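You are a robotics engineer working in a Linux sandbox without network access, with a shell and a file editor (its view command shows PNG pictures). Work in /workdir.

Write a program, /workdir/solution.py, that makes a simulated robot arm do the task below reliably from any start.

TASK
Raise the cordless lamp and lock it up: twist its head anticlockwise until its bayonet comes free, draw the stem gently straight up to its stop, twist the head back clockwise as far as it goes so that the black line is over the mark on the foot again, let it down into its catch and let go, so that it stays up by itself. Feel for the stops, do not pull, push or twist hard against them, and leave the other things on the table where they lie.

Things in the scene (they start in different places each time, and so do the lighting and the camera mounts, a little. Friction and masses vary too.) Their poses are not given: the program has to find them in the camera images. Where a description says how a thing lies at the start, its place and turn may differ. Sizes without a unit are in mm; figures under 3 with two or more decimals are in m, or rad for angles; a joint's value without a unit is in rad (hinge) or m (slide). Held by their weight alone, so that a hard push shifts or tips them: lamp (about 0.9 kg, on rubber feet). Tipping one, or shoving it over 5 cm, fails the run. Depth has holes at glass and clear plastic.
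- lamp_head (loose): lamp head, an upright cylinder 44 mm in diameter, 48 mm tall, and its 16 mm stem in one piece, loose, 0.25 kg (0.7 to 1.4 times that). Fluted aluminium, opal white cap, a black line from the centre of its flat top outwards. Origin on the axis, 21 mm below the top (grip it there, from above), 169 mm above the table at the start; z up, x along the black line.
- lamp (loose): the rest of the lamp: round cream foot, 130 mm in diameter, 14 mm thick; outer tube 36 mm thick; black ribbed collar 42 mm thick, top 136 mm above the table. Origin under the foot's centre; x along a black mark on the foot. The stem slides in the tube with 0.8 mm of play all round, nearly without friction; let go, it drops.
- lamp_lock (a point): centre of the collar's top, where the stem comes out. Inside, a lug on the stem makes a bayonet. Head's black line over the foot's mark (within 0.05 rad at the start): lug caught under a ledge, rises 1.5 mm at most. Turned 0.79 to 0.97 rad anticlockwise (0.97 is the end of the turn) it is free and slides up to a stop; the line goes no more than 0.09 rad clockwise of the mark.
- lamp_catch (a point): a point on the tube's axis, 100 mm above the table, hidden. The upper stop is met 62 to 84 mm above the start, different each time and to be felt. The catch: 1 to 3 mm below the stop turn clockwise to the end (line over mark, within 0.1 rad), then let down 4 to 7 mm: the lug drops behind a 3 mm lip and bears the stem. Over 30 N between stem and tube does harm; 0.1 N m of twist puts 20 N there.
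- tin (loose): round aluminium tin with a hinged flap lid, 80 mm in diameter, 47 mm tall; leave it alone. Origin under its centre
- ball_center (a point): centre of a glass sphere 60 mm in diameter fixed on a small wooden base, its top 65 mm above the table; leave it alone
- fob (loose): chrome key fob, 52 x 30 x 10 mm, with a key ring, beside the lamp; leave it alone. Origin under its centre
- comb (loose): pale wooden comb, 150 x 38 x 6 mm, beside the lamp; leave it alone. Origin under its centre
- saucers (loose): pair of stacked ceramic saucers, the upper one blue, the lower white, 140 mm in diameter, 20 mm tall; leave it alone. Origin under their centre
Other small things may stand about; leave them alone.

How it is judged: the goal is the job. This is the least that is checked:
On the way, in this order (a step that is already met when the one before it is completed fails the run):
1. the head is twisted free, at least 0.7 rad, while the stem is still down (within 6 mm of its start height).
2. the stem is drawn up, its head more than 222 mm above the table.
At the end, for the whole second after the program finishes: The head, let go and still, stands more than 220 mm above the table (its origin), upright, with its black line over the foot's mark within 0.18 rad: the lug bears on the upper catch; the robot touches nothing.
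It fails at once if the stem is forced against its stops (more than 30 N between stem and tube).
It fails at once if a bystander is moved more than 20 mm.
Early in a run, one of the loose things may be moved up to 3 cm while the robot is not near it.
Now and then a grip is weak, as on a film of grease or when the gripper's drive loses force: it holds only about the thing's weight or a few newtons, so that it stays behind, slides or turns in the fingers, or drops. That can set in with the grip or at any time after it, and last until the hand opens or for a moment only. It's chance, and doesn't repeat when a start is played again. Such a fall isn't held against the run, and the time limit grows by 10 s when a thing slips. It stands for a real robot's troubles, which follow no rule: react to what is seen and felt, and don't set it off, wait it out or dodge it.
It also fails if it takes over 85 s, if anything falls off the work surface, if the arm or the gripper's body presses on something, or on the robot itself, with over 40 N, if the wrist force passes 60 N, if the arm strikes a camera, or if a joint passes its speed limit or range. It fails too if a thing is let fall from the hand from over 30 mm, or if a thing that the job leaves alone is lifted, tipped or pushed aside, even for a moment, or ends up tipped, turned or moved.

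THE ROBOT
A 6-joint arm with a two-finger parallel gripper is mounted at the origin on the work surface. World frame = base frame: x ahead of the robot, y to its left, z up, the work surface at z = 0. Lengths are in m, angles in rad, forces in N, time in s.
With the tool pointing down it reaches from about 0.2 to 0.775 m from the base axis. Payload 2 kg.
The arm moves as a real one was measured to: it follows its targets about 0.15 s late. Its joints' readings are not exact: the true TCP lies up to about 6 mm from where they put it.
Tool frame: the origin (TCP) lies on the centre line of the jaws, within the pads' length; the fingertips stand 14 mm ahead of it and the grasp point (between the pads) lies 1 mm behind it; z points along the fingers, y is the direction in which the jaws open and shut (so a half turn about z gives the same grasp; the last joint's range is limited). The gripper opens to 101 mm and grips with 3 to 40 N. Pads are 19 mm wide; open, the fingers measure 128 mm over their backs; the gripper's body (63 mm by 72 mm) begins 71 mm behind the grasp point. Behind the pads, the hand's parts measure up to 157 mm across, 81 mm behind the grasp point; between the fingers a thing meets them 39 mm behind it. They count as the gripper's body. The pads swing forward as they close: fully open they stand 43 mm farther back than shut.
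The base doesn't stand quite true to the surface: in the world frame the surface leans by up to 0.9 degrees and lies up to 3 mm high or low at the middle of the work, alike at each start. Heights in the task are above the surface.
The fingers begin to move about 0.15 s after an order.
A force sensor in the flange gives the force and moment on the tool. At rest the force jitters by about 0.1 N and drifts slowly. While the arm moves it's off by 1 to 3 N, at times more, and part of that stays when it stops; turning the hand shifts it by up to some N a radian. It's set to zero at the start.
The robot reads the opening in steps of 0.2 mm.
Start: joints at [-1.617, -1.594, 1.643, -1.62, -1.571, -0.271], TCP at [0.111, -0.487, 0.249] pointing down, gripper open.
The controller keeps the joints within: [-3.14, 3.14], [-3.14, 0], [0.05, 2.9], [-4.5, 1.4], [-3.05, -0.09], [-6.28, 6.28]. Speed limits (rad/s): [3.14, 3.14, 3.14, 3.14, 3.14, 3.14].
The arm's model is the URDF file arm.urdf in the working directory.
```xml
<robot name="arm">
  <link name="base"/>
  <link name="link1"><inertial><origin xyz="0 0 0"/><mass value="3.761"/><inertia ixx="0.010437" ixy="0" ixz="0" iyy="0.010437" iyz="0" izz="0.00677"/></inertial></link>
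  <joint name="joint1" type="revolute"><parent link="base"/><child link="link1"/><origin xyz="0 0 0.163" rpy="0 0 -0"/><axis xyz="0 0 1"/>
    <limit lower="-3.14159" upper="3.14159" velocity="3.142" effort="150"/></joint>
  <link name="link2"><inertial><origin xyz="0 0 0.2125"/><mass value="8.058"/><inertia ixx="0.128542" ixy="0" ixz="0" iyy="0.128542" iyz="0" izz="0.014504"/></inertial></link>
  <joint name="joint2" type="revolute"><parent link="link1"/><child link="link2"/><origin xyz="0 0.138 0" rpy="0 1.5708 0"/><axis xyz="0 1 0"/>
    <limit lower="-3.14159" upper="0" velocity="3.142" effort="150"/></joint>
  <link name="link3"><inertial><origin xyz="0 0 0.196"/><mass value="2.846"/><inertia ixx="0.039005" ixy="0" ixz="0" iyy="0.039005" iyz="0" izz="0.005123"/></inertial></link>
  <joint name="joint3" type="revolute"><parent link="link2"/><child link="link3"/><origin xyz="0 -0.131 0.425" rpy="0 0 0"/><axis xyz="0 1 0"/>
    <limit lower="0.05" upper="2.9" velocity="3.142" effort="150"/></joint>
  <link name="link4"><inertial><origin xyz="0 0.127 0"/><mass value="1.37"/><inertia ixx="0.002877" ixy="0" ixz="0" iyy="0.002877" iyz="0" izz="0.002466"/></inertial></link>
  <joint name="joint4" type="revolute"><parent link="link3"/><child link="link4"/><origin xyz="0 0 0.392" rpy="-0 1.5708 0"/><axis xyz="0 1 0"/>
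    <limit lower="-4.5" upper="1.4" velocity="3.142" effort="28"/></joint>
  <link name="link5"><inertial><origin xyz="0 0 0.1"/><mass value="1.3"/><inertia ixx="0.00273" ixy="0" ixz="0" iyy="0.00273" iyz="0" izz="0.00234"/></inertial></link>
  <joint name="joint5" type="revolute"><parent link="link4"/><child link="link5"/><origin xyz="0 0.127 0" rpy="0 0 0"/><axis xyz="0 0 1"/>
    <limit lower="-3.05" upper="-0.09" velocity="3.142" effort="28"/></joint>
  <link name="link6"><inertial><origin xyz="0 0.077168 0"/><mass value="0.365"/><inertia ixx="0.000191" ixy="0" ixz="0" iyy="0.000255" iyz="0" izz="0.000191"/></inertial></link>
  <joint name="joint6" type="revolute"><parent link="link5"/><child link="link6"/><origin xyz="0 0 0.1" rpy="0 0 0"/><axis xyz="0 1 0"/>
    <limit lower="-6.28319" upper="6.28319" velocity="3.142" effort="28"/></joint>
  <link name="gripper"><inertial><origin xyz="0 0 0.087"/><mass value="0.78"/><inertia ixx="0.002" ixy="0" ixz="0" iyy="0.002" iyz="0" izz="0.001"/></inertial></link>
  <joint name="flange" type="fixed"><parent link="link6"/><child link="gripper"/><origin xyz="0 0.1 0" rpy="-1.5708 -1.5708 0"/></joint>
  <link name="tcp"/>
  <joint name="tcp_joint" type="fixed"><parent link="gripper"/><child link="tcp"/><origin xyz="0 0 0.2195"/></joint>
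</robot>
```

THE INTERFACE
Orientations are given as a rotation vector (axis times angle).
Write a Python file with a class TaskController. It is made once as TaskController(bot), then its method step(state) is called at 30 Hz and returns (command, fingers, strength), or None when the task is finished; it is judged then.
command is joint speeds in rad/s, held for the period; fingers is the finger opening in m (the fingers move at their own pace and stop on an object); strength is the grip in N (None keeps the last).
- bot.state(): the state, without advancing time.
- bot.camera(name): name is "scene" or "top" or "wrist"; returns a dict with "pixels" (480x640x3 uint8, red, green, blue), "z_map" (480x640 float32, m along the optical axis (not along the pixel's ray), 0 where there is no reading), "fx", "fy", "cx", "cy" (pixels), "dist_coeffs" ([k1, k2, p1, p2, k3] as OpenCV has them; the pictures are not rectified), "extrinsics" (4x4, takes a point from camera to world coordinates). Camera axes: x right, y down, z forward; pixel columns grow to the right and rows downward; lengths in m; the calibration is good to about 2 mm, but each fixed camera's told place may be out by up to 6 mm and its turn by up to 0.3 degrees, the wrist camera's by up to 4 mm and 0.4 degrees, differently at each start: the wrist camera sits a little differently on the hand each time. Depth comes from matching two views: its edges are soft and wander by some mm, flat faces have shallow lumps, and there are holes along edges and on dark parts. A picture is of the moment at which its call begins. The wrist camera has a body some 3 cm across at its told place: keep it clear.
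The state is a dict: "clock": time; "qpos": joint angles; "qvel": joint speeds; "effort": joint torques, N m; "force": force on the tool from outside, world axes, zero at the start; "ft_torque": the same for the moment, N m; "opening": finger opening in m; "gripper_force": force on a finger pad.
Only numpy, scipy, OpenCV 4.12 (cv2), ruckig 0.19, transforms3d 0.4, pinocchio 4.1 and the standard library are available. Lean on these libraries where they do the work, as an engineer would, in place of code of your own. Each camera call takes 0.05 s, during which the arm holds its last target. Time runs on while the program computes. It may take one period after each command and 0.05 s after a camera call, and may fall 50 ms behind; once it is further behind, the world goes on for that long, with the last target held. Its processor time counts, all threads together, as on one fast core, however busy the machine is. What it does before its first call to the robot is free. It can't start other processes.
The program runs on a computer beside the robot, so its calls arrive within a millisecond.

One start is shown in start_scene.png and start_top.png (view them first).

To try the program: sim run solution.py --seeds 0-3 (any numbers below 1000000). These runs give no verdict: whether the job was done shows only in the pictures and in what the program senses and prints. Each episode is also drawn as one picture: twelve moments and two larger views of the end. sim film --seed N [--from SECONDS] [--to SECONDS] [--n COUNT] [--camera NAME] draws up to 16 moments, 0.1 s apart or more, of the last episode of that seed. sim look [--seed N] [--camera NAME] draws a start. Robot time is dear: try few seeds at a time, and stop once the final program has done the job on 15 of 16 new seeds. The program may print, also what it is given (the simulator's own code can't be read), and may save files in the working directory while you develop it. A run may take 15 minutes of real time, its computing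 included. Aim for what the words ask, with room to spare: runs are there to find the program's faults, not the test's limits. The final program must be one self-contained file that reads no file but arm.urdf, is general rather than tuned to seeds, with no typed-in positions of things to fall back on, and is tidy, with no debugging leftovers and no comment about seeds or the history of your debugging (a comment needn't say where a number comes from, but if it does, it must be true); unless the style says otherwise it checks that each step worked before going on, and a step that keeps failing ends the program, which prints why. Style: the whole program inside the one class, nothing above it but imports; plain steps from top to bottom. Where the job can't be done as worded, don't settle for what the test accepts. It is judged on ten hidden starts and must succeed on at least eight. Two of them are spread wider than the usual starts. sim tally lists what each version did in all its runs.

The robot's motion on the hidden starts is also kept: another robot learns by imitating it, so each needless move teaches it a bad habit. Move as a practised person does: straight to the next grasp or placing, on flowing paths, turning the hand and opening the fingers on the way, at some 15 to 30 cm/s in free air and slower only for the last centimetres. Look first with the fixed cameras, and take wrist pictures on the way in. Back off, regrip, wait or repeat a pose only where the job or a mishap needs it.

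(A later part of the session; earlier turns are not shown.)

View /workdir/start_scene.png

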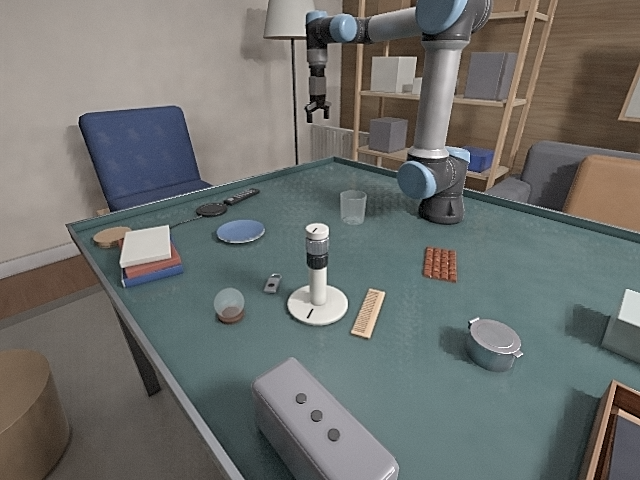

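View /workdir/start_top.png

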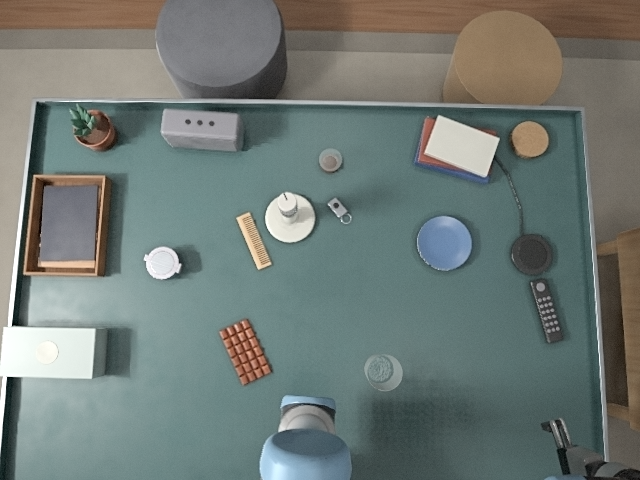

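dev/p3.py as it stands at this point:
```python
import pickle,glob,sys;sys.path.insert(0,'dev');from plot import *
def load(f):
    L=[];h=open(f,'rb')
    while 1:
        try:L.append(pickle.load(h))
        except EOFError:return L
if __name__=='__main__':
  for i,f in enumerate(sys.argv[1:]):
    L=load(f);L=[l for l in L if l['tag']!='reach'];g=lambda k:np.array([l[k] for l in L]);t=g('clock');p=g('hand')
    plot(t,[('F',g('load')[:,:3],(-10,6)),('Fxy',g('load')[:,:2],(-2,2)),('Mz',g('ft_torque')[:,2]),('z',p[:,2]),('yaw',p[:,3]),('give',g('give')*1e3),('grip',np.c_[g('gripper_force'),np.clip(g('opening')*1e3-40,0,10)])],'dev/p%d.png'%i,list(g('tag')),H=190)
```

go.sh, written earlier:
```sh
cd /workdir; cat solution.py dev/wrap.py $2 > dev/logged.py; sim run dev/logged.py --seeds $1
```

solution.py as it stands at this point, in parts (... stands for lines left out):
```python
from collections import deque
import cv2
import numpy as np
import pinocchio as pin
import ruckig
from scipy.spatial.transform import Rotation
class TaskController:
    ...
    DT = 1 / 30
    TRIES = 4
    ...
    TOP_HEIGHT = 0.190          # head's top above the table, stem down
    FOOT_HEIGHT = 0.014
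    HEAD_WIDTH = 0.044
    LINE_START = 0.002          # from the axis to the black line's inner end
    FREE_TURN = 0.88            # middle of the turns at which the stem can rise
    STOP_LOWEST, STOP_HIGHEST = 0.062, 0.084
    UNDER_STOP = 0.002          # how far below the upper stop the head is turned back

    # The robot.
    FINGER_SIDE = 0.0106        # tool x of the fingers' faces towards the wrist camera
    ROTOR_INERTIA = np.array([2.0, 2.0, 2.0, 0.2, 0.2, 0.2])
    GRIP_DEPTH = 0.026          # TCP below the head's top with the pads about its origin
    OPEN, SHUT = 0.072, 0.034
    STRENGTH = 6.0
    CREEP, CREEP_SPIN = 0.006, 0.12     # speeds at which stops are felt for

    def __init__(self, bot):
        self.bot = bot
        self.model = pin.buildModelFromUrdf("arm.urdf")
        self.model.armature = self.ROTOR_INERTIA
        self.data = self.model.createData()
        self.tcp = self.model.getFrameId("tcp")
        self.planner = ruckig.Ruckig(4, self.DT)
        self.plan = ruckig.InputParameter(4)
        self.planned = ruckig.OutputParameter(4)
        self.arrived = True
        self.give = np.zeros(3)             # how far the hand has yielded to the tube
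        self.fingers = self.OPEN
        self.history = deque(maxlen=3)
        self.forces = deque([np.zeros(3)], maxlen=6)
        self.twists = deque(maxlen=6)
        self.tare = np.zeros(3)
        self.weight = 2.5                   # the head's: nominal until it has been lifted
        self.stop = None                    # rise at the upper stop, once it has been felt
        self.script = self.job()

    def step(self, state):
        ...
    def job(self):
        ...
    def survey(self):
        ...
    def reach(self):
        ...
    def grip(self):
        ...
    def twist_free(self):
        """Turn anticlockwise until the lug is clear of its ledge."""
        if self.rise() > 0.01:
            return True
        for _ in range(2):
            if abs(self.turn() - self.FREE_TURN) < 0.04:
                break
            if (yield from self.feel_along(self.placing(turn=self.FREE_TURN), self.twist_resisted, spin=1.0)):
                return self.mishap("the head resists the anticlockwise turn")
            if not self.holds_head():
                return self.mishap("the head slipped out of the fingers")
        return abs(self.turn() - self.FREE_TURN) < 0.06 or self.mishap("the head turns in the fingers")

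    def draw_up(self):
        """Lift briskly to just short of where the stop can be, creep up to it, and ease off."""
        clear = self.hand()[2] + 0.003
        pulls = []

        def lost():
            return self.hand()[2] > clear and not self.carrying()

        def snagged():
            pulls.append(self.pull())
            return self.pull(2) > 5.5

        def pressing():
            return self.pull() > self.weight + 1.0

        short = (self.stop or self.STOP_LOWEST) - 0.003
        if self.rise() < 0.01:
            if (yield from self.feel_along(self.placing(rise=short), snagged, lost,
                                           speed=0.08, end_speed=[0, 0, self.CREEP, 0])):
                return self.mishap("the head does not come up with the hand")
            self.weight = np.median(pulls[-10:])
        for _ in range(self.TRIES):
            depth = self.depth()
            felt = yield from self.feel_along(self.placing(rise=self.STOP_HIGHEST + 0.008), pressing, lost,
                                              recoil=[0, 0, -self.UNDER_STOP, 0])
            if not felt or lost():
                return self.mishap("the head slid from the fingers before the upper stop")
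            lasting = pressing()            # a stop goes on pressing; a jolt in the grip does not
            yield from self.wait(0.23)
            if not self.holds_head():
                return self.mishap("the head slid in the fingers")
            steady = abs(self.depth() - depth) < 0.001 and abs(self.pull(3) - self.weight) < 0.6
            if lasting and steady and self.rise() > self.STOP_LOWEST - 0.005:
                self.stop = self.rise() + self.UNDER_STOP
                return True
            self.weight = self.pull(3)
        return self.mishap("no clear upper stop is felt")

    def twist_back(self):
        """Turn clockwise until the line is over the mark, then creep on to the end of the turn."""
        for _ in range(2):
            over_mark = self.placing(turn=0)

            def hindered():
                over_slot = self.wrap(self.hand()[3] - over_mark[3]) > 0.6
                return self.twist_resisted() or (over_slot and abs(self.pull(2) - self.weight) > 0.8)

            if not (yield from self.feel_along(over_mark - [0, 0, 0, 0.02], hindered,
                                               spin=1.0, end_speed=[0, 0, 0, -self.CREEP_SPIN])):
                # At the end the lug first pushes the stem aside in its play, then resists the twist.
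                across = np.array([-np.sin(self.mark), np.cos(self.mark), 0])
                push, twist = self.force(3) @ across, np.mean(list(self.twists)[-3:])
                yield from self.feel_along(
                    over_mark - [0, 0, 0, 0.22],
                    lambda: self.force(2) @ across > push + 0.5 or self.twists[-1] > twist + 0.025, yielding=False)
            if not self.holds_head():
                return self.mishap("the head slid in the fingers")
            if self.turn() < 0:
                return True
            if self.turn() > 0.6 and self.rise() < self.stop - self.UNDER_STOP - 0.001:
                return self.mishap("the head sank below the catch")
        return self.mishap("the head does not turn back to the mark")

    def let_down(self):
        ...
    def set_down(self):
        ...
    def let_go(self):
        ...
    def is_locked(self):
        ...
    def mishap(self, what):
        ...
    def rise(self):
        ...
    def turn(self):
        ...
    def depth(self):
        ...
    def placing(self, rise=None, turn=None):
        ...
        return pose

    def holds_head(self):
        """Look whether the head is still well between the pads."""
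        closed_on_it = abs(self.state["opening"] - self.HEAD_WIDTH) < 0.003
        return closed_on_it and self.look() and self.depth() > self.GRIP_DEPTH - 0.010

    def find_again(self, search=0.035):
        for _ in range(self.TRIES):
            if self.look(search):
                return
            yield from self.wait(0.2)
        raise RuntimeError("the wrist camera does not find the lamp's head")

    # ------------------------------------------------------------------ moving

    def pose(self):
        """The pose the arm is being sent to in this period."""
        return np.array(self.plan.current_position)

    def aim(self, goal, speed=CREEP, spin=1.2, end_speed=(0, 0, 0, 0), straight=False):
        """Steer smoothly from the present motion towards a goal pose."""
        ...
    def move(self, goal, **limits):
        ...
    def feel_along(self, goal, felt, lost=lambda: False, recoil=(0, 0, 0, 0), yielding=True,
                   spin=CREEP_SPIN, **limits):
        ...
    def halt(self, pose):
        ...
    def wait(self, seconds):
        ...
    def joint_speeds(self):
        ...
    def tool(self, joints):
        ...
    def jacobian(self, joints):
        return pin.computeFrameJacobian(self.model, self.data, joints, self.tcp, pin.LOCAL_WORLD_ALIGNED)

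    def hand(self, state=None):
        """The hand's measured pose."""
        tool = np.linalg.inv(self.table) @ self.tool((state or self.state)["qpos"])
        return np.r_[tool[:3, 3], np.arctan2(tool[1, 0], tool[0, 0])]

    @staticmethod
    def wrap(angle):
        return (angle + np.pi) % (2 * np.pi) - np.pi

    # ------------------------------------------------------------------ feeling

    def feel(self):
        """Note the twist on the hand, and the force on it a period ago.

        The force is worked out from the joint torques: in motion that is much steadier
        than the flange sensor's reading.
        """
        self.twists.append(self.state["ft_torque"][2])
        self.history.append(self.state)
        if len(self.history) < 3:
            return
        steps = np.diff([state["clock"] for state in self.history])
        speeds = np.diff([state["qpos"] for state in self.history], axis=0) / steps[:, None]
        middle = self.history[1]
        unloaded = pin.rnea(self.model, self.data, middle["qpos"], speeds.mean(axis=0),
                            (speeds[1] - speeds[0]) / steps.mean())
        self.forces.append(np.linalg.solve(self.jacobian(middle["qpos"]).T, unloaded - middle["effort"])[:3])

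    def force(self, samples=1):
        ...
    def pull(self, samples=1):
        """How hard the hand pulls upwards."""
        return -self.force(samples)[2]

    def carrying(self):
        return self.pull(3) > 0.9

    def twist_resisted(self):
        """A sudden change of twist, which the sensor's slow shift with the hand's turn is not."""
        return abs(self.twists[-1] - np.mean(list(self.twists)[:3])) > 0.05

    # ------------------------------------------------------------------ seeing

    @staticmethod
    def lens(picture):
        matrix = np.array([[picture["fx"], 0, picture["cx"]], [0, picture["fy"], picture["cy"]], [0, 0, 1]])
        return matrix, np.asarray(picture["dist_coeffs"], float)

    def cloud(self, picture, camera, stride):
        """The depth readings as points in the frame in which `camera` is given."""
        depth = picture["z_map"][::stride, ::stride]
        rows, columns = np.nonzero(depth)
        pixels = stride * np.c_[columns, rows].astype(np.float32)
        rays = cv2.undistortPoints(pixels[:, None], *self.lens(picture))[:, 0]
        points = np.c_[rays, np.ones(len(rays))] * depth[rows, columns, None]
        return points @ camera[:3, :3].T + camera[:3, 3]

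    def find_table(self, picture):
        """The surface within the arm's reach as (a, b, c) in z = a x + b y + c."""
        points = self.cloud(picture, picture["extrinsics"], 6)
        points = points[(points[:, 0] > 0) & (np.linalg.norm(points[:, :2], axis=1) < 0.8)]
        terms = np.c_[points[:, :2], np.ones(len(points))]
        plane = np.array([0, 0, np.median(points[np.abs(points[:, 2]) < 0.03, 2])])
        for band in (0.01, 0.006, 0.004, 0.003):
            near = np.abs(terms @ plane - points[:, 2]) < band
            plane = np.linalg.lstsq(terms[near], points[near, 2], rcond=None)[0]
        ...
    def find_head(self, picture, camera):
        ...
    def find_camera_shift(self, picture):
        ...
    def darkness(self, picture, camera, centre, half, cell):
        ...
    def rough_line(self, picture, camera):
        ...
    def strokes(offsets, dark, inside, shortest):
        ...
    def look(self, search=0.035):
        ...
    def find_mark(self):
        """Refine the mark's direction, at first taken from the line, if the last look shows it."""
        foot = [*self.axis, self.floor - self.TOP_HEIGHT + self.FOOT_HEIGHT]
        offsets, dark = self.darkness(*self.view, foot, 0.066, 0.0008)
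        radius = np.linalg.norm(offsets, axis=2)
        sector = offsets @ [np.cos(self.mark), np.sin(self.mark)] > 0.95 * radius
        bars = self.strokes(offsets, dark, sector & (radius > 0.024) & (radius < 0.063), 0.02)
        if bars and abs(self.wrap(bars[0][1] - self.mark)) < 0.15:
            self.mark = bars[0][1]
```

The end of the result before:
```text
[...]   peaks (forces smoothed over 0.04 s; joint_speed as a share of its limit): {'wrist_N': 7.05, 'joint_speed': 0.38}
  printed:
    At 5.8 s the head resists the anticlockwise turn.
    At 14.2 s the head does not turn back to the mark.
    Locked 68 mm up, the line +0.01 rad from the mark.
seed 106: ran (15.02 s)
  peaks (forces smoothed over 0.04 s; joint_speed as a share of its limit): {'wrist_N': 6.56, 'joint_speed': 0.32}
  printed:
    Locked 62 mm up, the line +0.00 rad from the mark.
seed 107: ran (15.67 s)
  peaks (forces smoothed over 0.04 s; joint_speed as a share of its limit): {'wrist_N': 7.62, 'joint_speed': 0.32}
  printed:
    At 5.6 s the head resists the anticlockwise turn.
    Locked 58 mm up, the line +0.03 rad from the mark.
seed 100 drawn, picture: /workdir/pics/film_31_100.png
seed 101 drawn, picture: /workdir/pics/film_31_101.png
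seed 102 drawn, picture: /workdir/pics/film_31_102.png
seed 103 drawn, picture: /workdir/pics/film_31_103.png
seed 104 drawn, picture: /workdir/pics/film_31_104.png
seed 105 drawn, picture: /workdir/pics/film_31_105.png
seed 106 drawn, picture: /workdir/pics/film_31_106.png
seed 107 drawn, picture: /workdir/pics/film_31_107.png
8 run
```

```bash
cd /workdir; rm dev/log/*; sh dev/go.sh 101-102;  sh dev/go.sh 105;  python3 dev/p3.py $(ls dev/log/*); ls dev/log
python3 - <<'E'
import sys,glob;sys.path.insert(0,'dev');from p3 import *
o=[]
for f in sorted(glob.glob('dev/log/*')):
    o+=[p['pixels'][...,::-1] for l in load(f) for p in l['pics'] if p['name']=='wrist'][-1:]
cv2.imwrite('dev/a.png',np.hstack(o))
E
```

View /workdir/dev/a.png

View /workdir/dev/p2.png

```text
seed 101: ran (21.32 s)
  peaks (forces smoothed over 0.04 s; joint_speed as a share of its limit): {'wrist_N': 6.54, 'joint_speed': 0.32}
  printed:
    /workdir/dev/log/1799226131148776.pkl
    At 5.0 s the head resists the anticlockwise turn.
    3.4:r0.1 t-0.005 h-7.7 | 4.3:r0.3 t0.005 h26.0 | 6.0:r0.2 t0.286 h26.1 stop None w 2.5 axis [ 0.633 -0.115] mark 0.12 lean [-0. -0.]
    At 7.7 s the head resists the anticlockwise turn.
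    6.0:r0.3 t0.285 h26.1 | 6.7:r0.2 t0.305 h25.9 | 8.6:r0.2 t0.830 h25.8 stop None w 2.5 axis [ 0.633 -0.115] mark 0.12 lean [0.2 0.7]
    At 17.0 s the head does not turn back to the mark.
    8.6:r0.3 t0.835 h25.9 | 9.3:r0.2 t0.835 h25.9 | 9.7:r0.2 t0.865 h25.9 | 15.5:r82.3 t0.877 h25.8 | 16.8:r82.1 t0.020 h25.9 | 17.0:r81.9 t0.032 h25.8 | 17.4:r81.8 t0.022 h25.9 | 19.1:r76.3 t0.059 h25.1 stop 0.08433368687719056 w 1.997072899016212 axis [ 0.633 -0.115] mark 0.12 lean [-8.9  5.2]
    Locked 76 mm up, the line +0.06 rad from the mark.
seed 102: ran (18.82 s)
  peaks (forces smoothed over 0.04 s; joint_speed as a share of its limit): {'wrist_N': 6.86, 'joint_speed': 0.32}
  printed:
    /workdir/dev/log/1799226131148777.pkl
    LOOK FAILED 16.5167
    LOOK FAILED 16.7667
    LOOK FAILED 17.0167
    LOOK FAILED 17.2667
    Giving up: the wrist camera does not find the lamp's head.
seed 101 drawn, picture: /workdir/pics/film_33_101.png
seed 102 drawn, picture: /workdir/pics/film_33_102.png
2 run
seed 105: ran (24.43 s)
  peaks (forces smoothed over 0.04 s; joint_speed as a share of its limit): {'wrist_N': 6.99, 'joint_speed': 0.38}
  printed:
    /workdir/dev/log/1799226145797485.pkl
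    At 5.8 s the head resists the anticlockwise turn.
    4.0:r0.1 t-0.003 h-5.8 | 4.9:r0.1 t0.025 h25.9 | 6.8:r0.2 t0.520 h26.0 stop None w 2.5 axis [0.598 0.154] mark 0.03 lean [-0.   0.8]
    At 14.2 s the head does not turn back to the mark.
    6.8:r0.1 t0.517 h25.9 | 7.5:r0.1 t0.518 h25.9 | 8.3:r0.1 t0.851 h26.0 | 12.8:r74.3 t0.869 h25.9 | 13.8:r74.1 t0.246 h26.0 | 14.2:r73.9 t0.240 h25.9 | 14.7:r73.6 t0.265 h25.9 | 15.8:r71.3 t0.263 h25.3 stop 0.07631528502428025 w 2.119156862908908 axis [0.598 0.154] mark 0.02 lean [-6.9 -0.7]
    17.9:r71.8 t0.258 h26.4 | 19.2:r74.3 t0.255 h26.4 | 20.6:r74.1 t-0.091 h26.4 | 22.2:r68.2 t0.017 h25.6 stop 0.07628116693170145 w 2.119156862908908 axis [0.598 0.154] mark -0.00 lean [-6.7  4.4]
    Locked 68 mm up, the line +0.04 rad from the mark.
seed 105 drawn, picture: /workdir/pics/film_34_105.png
1 run
1799226131148776.pkl
1799226131148777.pkl
1799226145797485.pkl
```

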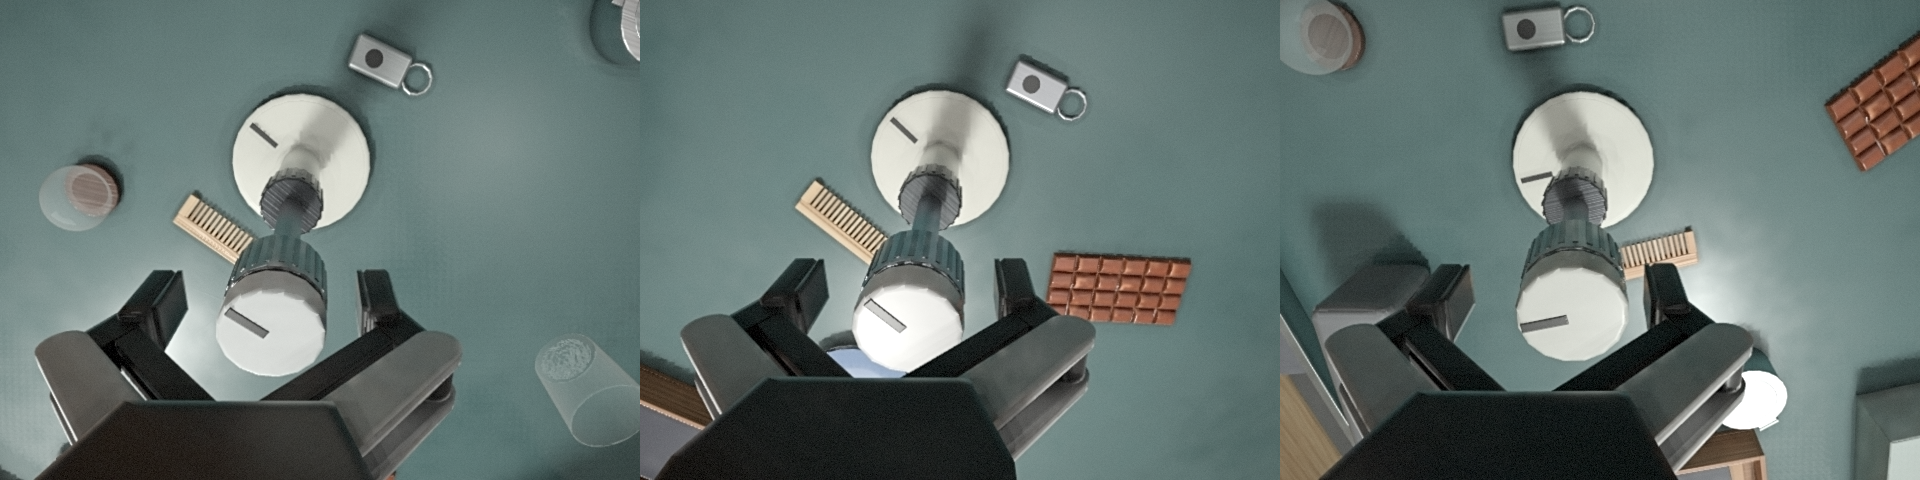

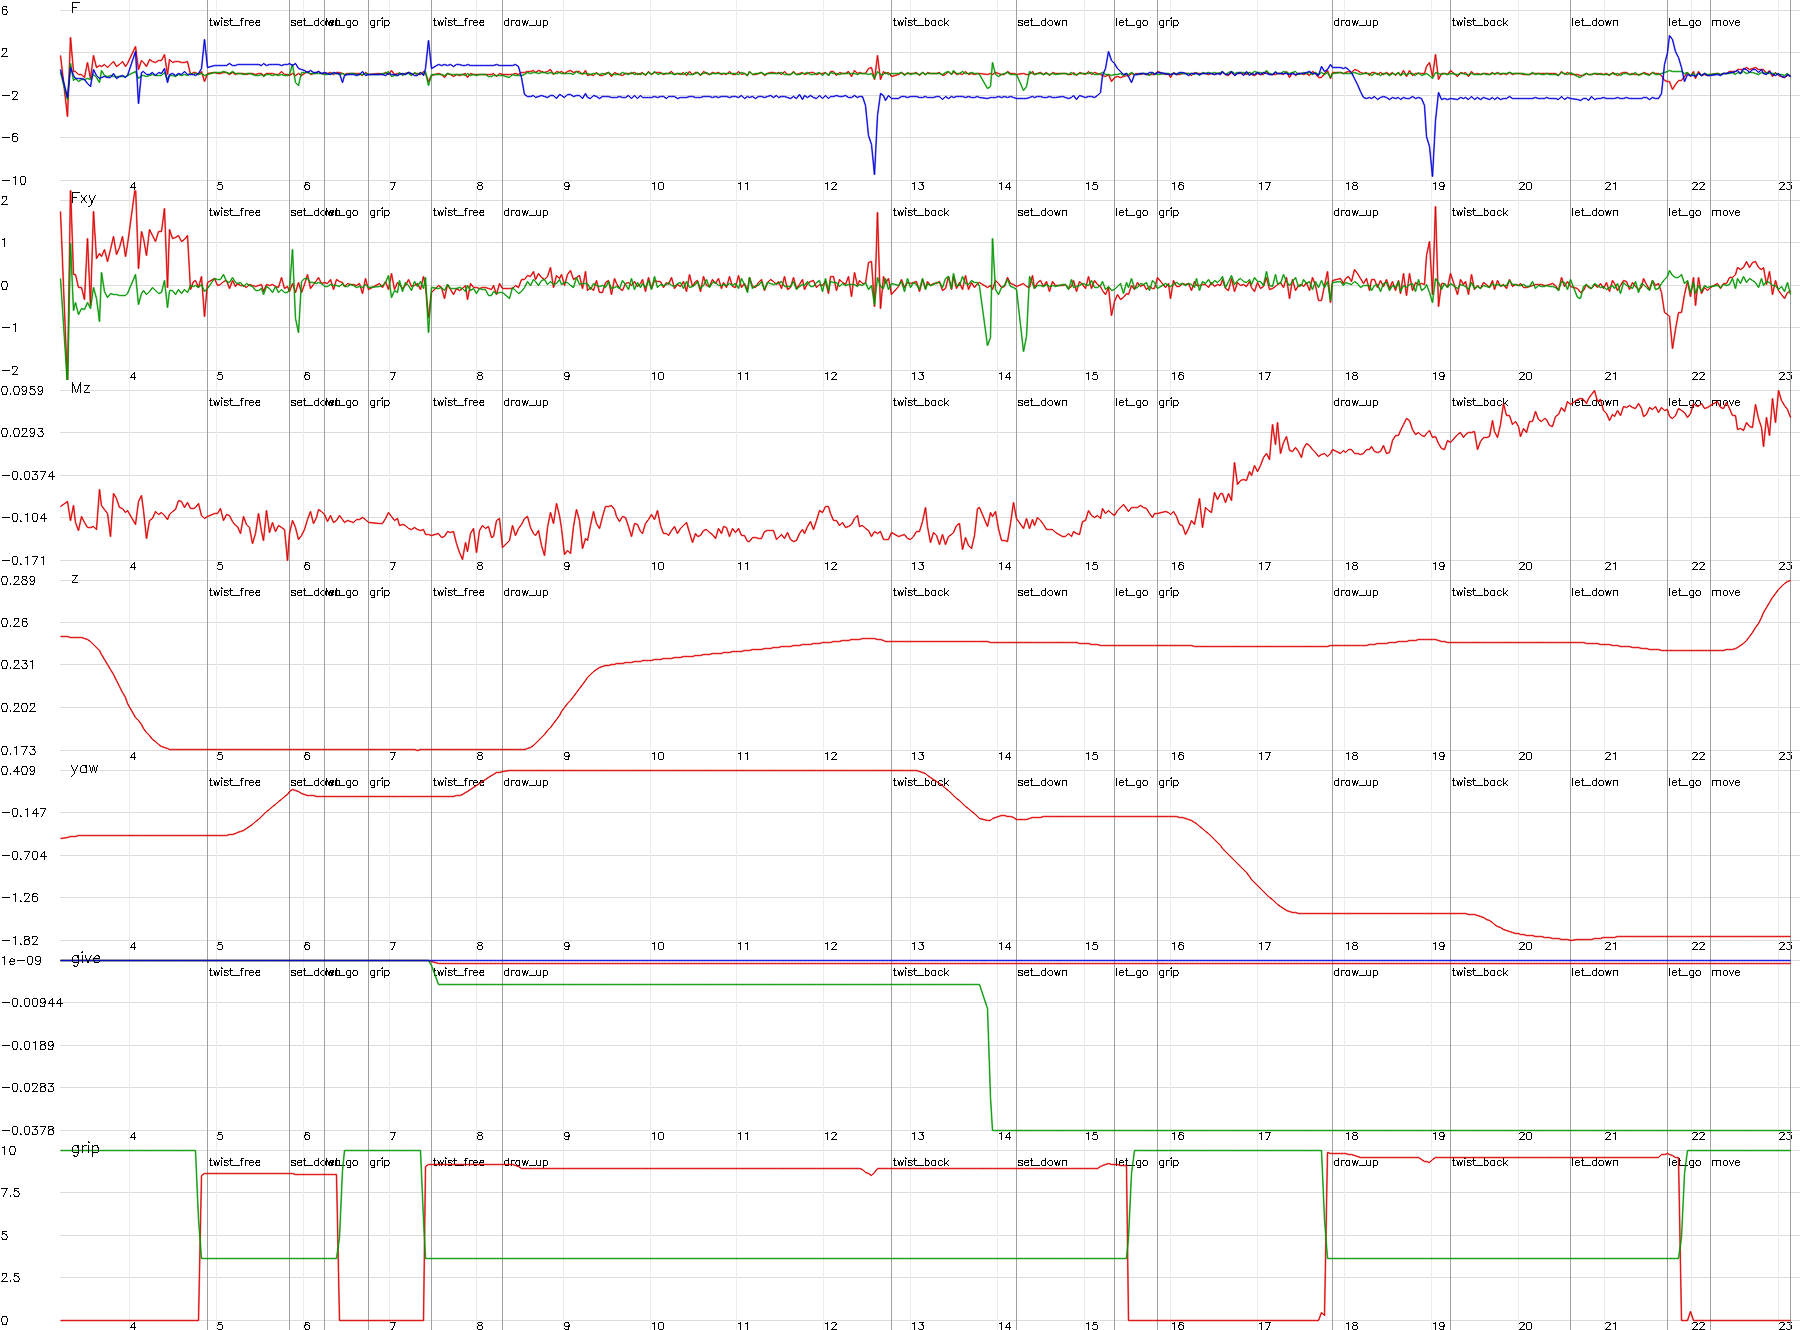

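```bash
cd /workdir; cat > dev/t2.py <<'E'
import sys,glob;sys.path.insert(0,'dev');sys.path.insert(0,'.');from p3 import *
import pinocchio as pin
from solution import TaskController as C
np.set_printoptions(precision=3,suppress=True)
class B:
    def camera(s,n):return s.p[n]
    def state(s):return s.st
rows=[];panels=[]
for f in sorted(glob.glob('dev/log/*')):
    L=load(f);b=B();P=[p for l in L for p in l['pics']];b.p={'top':P[0],'wrist':P[1]};c=C(b);c.state=L[0];c.survey();ims=[]
    dk=c.darkness;rec=[]
    def d2(*a):
        o=dk(*a);rec.append((a[2].copy(),o));return o
    c.darkness=d2
    for p in P[2:]:
        b.p={'wrist':p};b.st=p['st'];rec.clear();ok=c.look(.08 if p is P[2] else .035)
        if not rec:print('none');continue
        o,d=rec[-1][1];ins=np.linalg.norm(o,axis=2)<.018
        print(round(p['st']['clock'],1),ok,np.percentile(d[ins],[50,85,95,99]),(rec[0][0]-c.head)[:2]*1e3@np.array([[np.cos(c.seen_from[3]),-np.sin(c.seen_from[3])],[np.sin(c.seen_from[3]),np.cos(c.seen_from[3])]]))
        ims.append(cv2.resize(np.clip(d*500,0,255).astype(np.uint8),(150,150)))
    ims=ims[-12:];rows.append(np.hstack(ims+[ims[0]*0]*(12-len(ims))))
    g=lambda k:np.array([l[k] for l in L]);t=g('clock');q=g('qpos');dt=np.diff(t)[:,None];dv=np.diff(q,axis=0)/dt;a=np.diff(dv,axis=0)/((dt[1:]+dt[:-1])/2);v=(dv[1:]+dv[:-1])/2
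    r=np.array([pin.rnea(c.model,c.data,q[k+1],v[k],a[k])[5]-L[k+1]['effort'][5] for k in range(len(a))])
    k=np.array([l['tag'] in('twist_free','twist_back') for l in L[1:-1]])&(abs(r)<.12)
    print('fit',np.linalg.lstsq(np.c_[v[k,5],a[k,5],np.ones(k.sum())],r[k],rcond=None)[0])
    r2=r-.04*v[:,5];tt=np.linspace(0,1,len(r));panels.append((f,np.c_[r2,np.convolve(r2,np.ones(3)/3)[:-2],v[:,5]*.05],(-.1,.1)))
cv2.imwrite('dev/a.png',np.vstack(rows));n=min(len(p[1]) for p in panels)
plot(np.arange(n)/30,[(p[0],p[1][:n],p[2]) for p in panels],'dev/p0.png',H=300)
E
python3 dev/t2.py
```

View /workdir/dev/a.png

View /workdir/dev/p0.png

```text
2.6 True [0.007 0.013 0.47  0.555] [ 1.829 -0.978]
3.4 True [0.008 0.014 0.482 0.559] [ 2.314 -0.52 ]
4.3 True [0.008 0.023 0.408 0.581] [ 2.203 -0.1  ]
6.0 True [0.008 0.015 0.5   0.618] [ 2.628 -0.443]
6.0 True [0.009 0.016 0.498 0.614] [ 2.625 -0.271]
6.7 True [0.008 0.045 0.52  0.704] [ 2.377 -0.39 ]
8.6 True [0.007 0.074 0.64  0.719] [ 2.413 -0.721]
8.6 True [0.008 0.072 0.643 0.721] [ 2.462 -0.525]
9.3 True [0.01  0.073 0.637 0.737] [ 2.23 -0.45]
9.7 True [0.013 0.098 0.638 0.727] [ 2.354 -0.416]
15.5 True [0.013 0.088 0.63  0.718] [ 2.497 -0.316]
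16.8 True [0.007 0.022 0.432 0.601] [ 2.118 -0.223]
17.0 True [0.007 0.023 0.437 0.604] [ 2.329 -0.401]
17.4 True [0.007 0.021 0.43  0.611] [ 2.212 -0.417]
19.1 True [0.007 0.014 0.408 0.554] [ 4.33  -0.182]
fit [ 0.036 -0.005  0.003]
3.0 True [0.004 0.01  0.456 0.529] [ 1.715 -0.937]
3.8 True [0.004 0.011 0.436 0.504] [ 2.208 -0.515]
4.7 True [0.003 0.025 0.334 0.551] [2.788 0.62 ]
6.0 True [0.014 0.106 0.617 0.757] [2.602 0.376]
6.4 True [0.016 0.108 0.618 0.744] [2.904 0.1  ]
12.3 True [0.015 0.1   0.62  0.757] [2.984 0.241]
14.9 True [0.004 0.022 0.394 0.532] [2.908 0.486]
16.5 False [0.001 0.03  0.318 0.7  ] [-5.726 -1.975]
16.8 False [0.002 0.03  0.35  0.712] [-5.527 -1.988]
17.0 False [0.002 0.032 0.339 0.727] [-5.793 -1.872]
17.3 False [0.001 0.029 0.334 0.681] [-5.496 -2.067]
fit [ 0.039 -0.006  0.001]
3.2 True [0.006 0.013 0.282 0.458] [ 1.812 -1.452]
4.0 True [0.007 0.013 0.465 0.545] [ 1.859 -0.206]
4.9 True [0.008 0.052 0.494 0.655] [2.281 0.194]
6.8 True [0.013 0.104 0.623 0.687] [ 2.444 -0.424]
6.8 True [0.012 0.098 0.62  0.683] [ 2.393 -0.235]
7.5 True [0.019 0.155 0.625 0.7  ] [ 2.181 -0.184]
8.3 True [0.017 0.135 0.617 0.688] [ 2.503 -0.142]
12.8 True [0.014 0.137 0.612 0.668] [ 2.402 -0.302]
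13.8 True [0.009 0.089 0.585 0.681] [ 2.227 -0.097]
14.2 True [0.009 0.08  0.58  0.67 ] [2.252 0.06 ]
14.7 True [0.008 0.101 0.595 0.691] [ 2.259 -0.225]
15.8 True [0.007 0.017 0.583 0.631] [ 3.405 -0.346]
17.9 True [0.007 0.021 0.412 0.531] [ 2.4   -0.002]
19.2 True [0.006 0.021 0.412 0.534] [ 2.489 -0.071]
20.6 True [0.008 0.035 0.564 0.631] [ 2.523 -0.144]
22.2 True [0.007 0.019 0.455 0.559] [2.272 0.457]
fit [ 0.035 -0.006  0.001]
```

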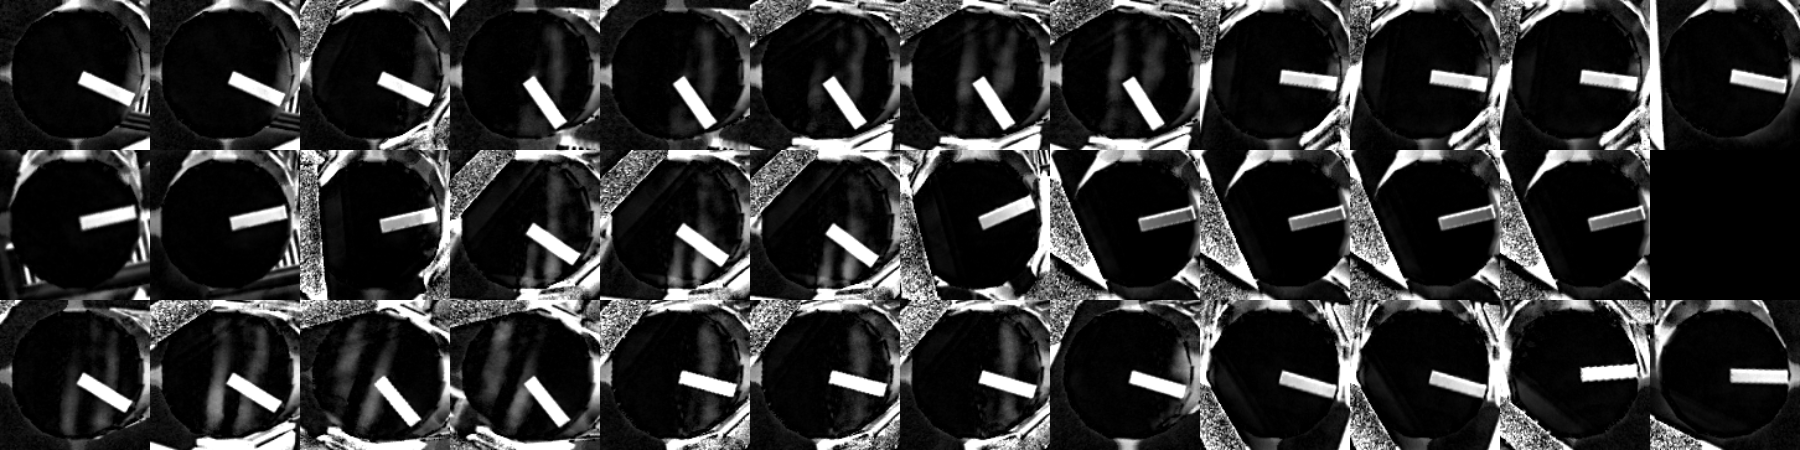

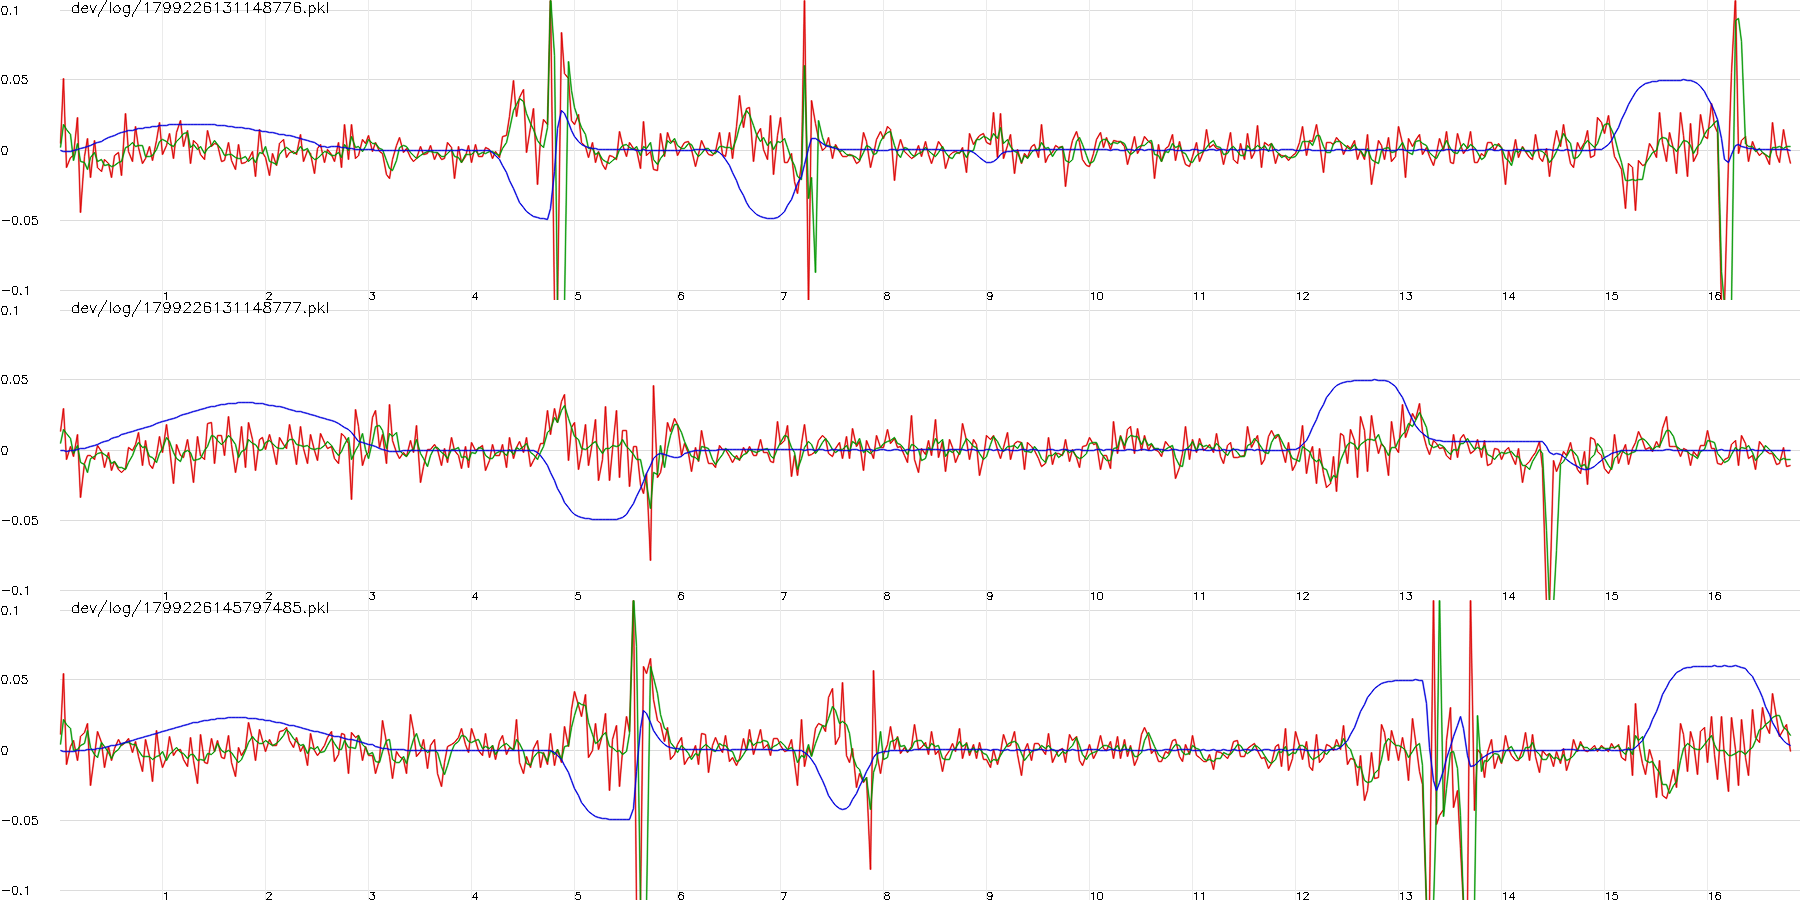

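```bash
cd /workdir; python3 - <<'E'
s=open('solution.py').read()
def rep(a,b):
    global s
    assert a in s,a
    s=s.replace(a,b)
rep("2.0, 0.2, 0.2, 0.2])\n","2.0, 0.2, 0.2, 0.206])\n    WRIST_DAMPING = 0.037       # N m per rad/s that the last joint takes when turning freely\n")
rep("self.twists = deque(maxlen=6)","self.twists = deque([0.0], maxlen=3)")
rep('''        """Note the twist on the hand, and the force on it a period ago.

        The force is worked out from the joint torques: in motion that is much steadier
        than the flange sensor's reading.
        """
        self.twists.append(self.state["ft_torque"][2])
''','''        """Work out the force and the twist on the hand, a period ago, from the joint torques.

        In motion these are much steadier than the flange sensor's readings.
        """
''')
rep('''        self.forces.append(np.linalg.solve(self.jacobian(middle["qpos"]).T, unloaded - middle["effort"])[:3])
''','''        outside = unloaded - middle["effort"]
        outside[5] -= self.WRIST_DAMPING * speeds[:, 5].mean()
        self.forces.append(np.linalg.solve(self.jacobian(middle["qpos"]).T, outside)[:3])
        self.twists.append(-outside[5])
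''')
rep("WRIST_DAMPING = 0.037       # N m per rad/s that the last joint takes when turning freely","WRIST_DAMPING = 0.037       # N m per rad/s by which the last joint's torque reads off in a free turn")
s=s.replace("WRIST_DAMPING","SPIN_TORQUE").replace("SPIN_TORQUE = 0.037       #","SPIN_TORQUE = 0.037         #")
rep('''    def twist_resisted(self):
        """A sudden change of twist, which the sensor's slow shift with the hand's turn is not."""
        return abs(self.twists[-1] - np.mean(list(self.twists)[:3])) > 0.05
''','''    def twist(self):
        """Anticlockwise twist on the hand."""
        return np.median(self.twists)

    def twist_resisted(self):
        return abs(self.twist()) > 0.05
''')
rep("push, twist = self.force(3) @ across, np.mean(list(self.twists)[-3:])","push = self.force(3) @ across")
rep("""                yield from self.feel_along(
                    over_mark - [0, 0, 0, 0.22],
                    lambda: self.force(2) @ across > push + 0.5 or self.twists[-1] > twist + 0.025, yielding=False)
""","""                yield from self.feel_along(
                    over_mark - [0, 0, 0, 0.22],
                    lambda: self.force(2) @ across > push + 0.5 or self.twist() > 0.022, yielding=False)
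            else:
                yield from self.wait(0.4)
""")
rep("""            if not (yield from self.feel_along(over_mark - [0, 0, 0, 0.02], hindered,
                                               spin=1.0, end_speed=[0, 0, 0, -self.CREEP_SPIN])):
""","""            if (yield from self.feel_along(over_mark - [0, 0, 0, 0.02], hindered,
                                           spin=1.0, end_speed=[0, 0, 0, -self.CREEP_SPIN])):
                yield from self.wait(0.4)
            else:
""")
rep("""yielding=False)
            else:
                yield from self.wait(0.4)
""","yielding=False)\n")
a=s.index("    @staticmethod\n    def strokes");b=s.index("    def look(")
s=s[:a]+'''    @staticmethod
    def strokes(offsets, dark, inside, level, shortest):
        """The straight bars among the cells darker than `level`: inner end and outward direction."""
        cell = offsets[0, 1, 0] - offsets[0, 0, 0]
        level = max(level, 0.06)
        labels = cv2.connectedComponents(((dark > level) & inside).astype(np.uint8))[1]
        bars = []
        for label in np.nonzero(np.bincount(labels.ravel())[1:] * cell ** 2 > 0.002 * shortest)[0] + 1:
            cells, weights = offsets[labels == label], np.minimum(dark[labels == label] - level, level)
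            middle = cells.mean(axis=0)
            spread, axes = np.linalg.eigh(np.cov(cells.T, aweights=weights))
            along = axes[:, 1] * np.sign(axes[:, 1] @ middle)
            width, length = np.sqrt(12 * spread[0]), np.sqrt(12) * np.std(cells @ along)
            if length > shortest and width < 0.006:
                bars.append((middle - along * length / 2, np.arctan2(along[1], along[0])))
        return bars

'''+s[b:]
rep("""        for _ in range(2):
            offsets, dark = self.darkness(picture, camera, centre, 0.024, 0.0004)
            bars = self.strokes(offsets, dark, np.linalg.norm(offsets, axis=2) < 0.018, 0.010)
            if not bars or np.linalg.norm(bars[0][0]) > 0.008:
                return False
            end, line = bars[0]
""","""        centre[:2] -= 0.0025 * tool[:2, 0]      # the readings crowd towards the camera's side
        for _ in range(2):
            offsets, dark = self.darkness(picture, camera, centre, 0.024, 0.0004)
            radius = np.linalg.norm(offsets, axis=2)
            bars = self.strokes(offsets, dark, radius < 0.018, np.percentile(dark[radius < 0.012], 95) / 2, 0.010)
            bars = [bar for bar in bars if np.linalg.norm(bar[0]) < 0.008]
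            if len(bars) != 1:
                return False
            end, line = bars[0]
""")
rep("""        sector = offsets @ [np.cos(self.mark), np.sin(self.mark)] > 0.95 * radius
        bars = self.strokes(offsets, dark, sector & (radius > 0.024) & (radius < 0.063), 0.02)
        if bars and abs(self.wrap(bars[0][1] - self.mark)) < 0.15:
""","""        ahead = offsets @ [np.cos(self.mark), np.sin(self.mark)]
        sector = (ahead > 0.95 * radius) & (radius > 0.024) & (radius < 0.063)
        bars = self.strokes(offsets, dark, sector, np.percentile(dark[sector], 94) / 2, 0.02)
        if len(bars) == 1 and abs(self.wrap(bars[0][1] - self.mark)) < 0.1:
""")
rep("""    def find_again(self, search=0.035):
        for _ in range(self.TRIES):
            if self.look(search):
                return
            yield from self.wait(0.2)
""",'''    def find_again(self, search=0.035):
        """Look at the head; if glare or a finger hides it, an empty hand rises for another view."""
        for _ in range(self.TRIES):
            if self.look(search):
                return
            if self.fingers == self.OPEN:
                x, y, _, yaw = self.plan.target_position
                yield from self.move([x, y, self.pose()[2] + 0.015, yaw], speed=0.12)
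            yield from self.wait(0.15)
''')
open('solution.py','w').write(s)
t=open('dev/t2.py').read()
t=t.replace("print(round(p","\n        if ok and not hasattr(c,'floor'):c.floor,c.mark,c.axis=c.head[2],c.line,c.head[:2]\n        m0=c.mark;c.find_mark();print(m0!=c.mark,round(c.mark,3),round(c.turn(),3),c.head*1e3,round(p").replace("np.percentile(d[ins],[50,85,95,99]),","")
t=t.replace("r2=r-.04*v","r2=r-.037*v").replace("np.convolve(r2,np.ones(3)/3)[:-2]","[np.median(r2[max(0,i-2):i+1]) for i in range(len(r2))]")
open('dev/t2.py','w').write(t)
E
python3 dev/t2.py
```

View /workdir/dev/p0.png

```text
True 0.122 0.0 [ 632.291 -114.725  199.105] 2.6 True [-0.633 -0.982]
True 0.12 -0.0 [ 632.538 -115.39   199.236] 3.4 True [-0.155 -0.466]
True 0.122 0.0 [ 632.525 -115.673  199.38 ] 4.3 True [-0.107 -0.039]
True 0.124 0.289 [ 632.498 -115.462  199.33 ] 6.0 True [ 0.145 -0.356]
True 0.124 0.29 [ 632.553 -115.5    199.374] 6.0 True [ 0.099 -0.205]
True 0.125 0.302 [ 632.716 -115.564  199.34 ] 6.7 True [-0.066 -0.363]
True 0.127 0.827 [ 632.75  -114.832  199.291] 8.6 True [-0.045 -0.657]
True 0.127 0.831 [ 632.7   -115.342  199.363] 8.6 True [-0.004 -0.528]
True 0.125 0.831 [ 632.968 -115.427  199.326] 9.3 True [-0.205 -0.415]
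True 0.125 0.861 [ 632.985 -115.392  199.322] 9.7 True [-0.117 -0.422]
True 0.126 0.872 [ 632.879 -115.34   281.438] 15.5 True [ 0.035 -0.308]
True 0.121 0.014 [ 632.765 -115.671  281.252] 16.8 True [-0.207 -0.208]
True 0.123 0.028 [ 632.776 -115.597  281.027] 17.0 True [-0.054 -0.393]
True 0.122 0.015 [ 632.743 -115.608  280.908] 17.4 True [-0.116 -0.417]
True 0.12 0.072 [ 623.857 -110.221  275.403] 19.1 True [ 1.766 -0.155]
fit [0.036 0.001 0.003]
True -0.228 0.013 [520.268 124.284 191.833] 3.0 True [-0.743 -0.881]
True -0.232 0.021 [520.652 123.971 192.059] 3.8 True [-0.283 -0.508]
True -0.23 0.018 [520.441 123.942 192.229] 4.7 True [0.664 0.481]
True -0.224 0.825 [520.721 123.733 192.28 ] 6.0 True [0.241 0.468]
True -0.231 0.865 [520.729 123.777 192.238] 6.4 True [0.481 0.148]
True -0.228 0.872 [520.55  123.846 274.818] 12.3 True [0.52 0.24]
True -0.231 -0.167 [520.393 123.948 274.671] 14.9 True [0.566 0.439]
True -0.228 -0.002 [513.765 131.99  268.604] 16.5 True [2.065 0.075]
True -0.228 -0.001 [513.717 131.819 268.605] 16.8 True [2.139 0.171]
True -0.228 -0.001 [513.71  131.809 268.651] 17.0 True [1.882 0.326]
True -0.228 -0.001 [513.728 131.783 268.686] 17.3 True [2.126 0.099]
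fit [0.039 0.    0.001]
True 0.026 0.012 [597.926 155.02  198.683] 3.2 True [-0.746 -1.45 ]
True 0.024 0.008 [598.13  153.857 198.762] 4.0 True [-0.612 -0.218]
True 0.026 0.025 [598.062 153.722 198.78 ] 4.9 True [-0.312  0.004]
True 0.03 0.512 [598.003 154.584 198.846] 6.8 True [ 0.052 -0.409]
True 0.03 0.517 [598.014 154.208 198.735] 6.8 True [-0.064 -0.218]
True 0.022 0.526 [598.189 154.075 198.752] 7.5 True [-0.294 -0.202]
True 0.023 0.849 [597.988 153.996 198.78 ] 8.3 True [ 0.002 -0.148]
True 0.03 0.859 [597.852 153.993 272.998] 12.8 True [-0.041 -0.277]
True 0.021 0.244 [598.095 153.977 272.79 ] 13.8 True [-0.192 -0.08 ]
True 0.023 0.237 [598.083 153.954 272.536] 14.2 True [-0.165  0.08 ]
True 0.027 0.259 [598.101 154.034 272.267] 14.7 True [-0.136 -0.178]
True 0.024 0.26 [591.226 153.545 269.973] 15.8 True [ 0.881 -0.33 ]
True 0.022 0.259 [597.798 154.953 270.465] 17.9 True [-0.063  0.055]
True 0.026 0.251 [597.659 154.96  272.964] 19.2 True [0.031 0.004]
True 0.022 -0.09 [597.935 155.036 272.755] 20.6 True [ 0.036 -0.03 ]
True 0.014 0.017 [591.12  158.695 266.864] 22.2 True [-0.169  0.696]
fit [0.035 0.    0.001]
```

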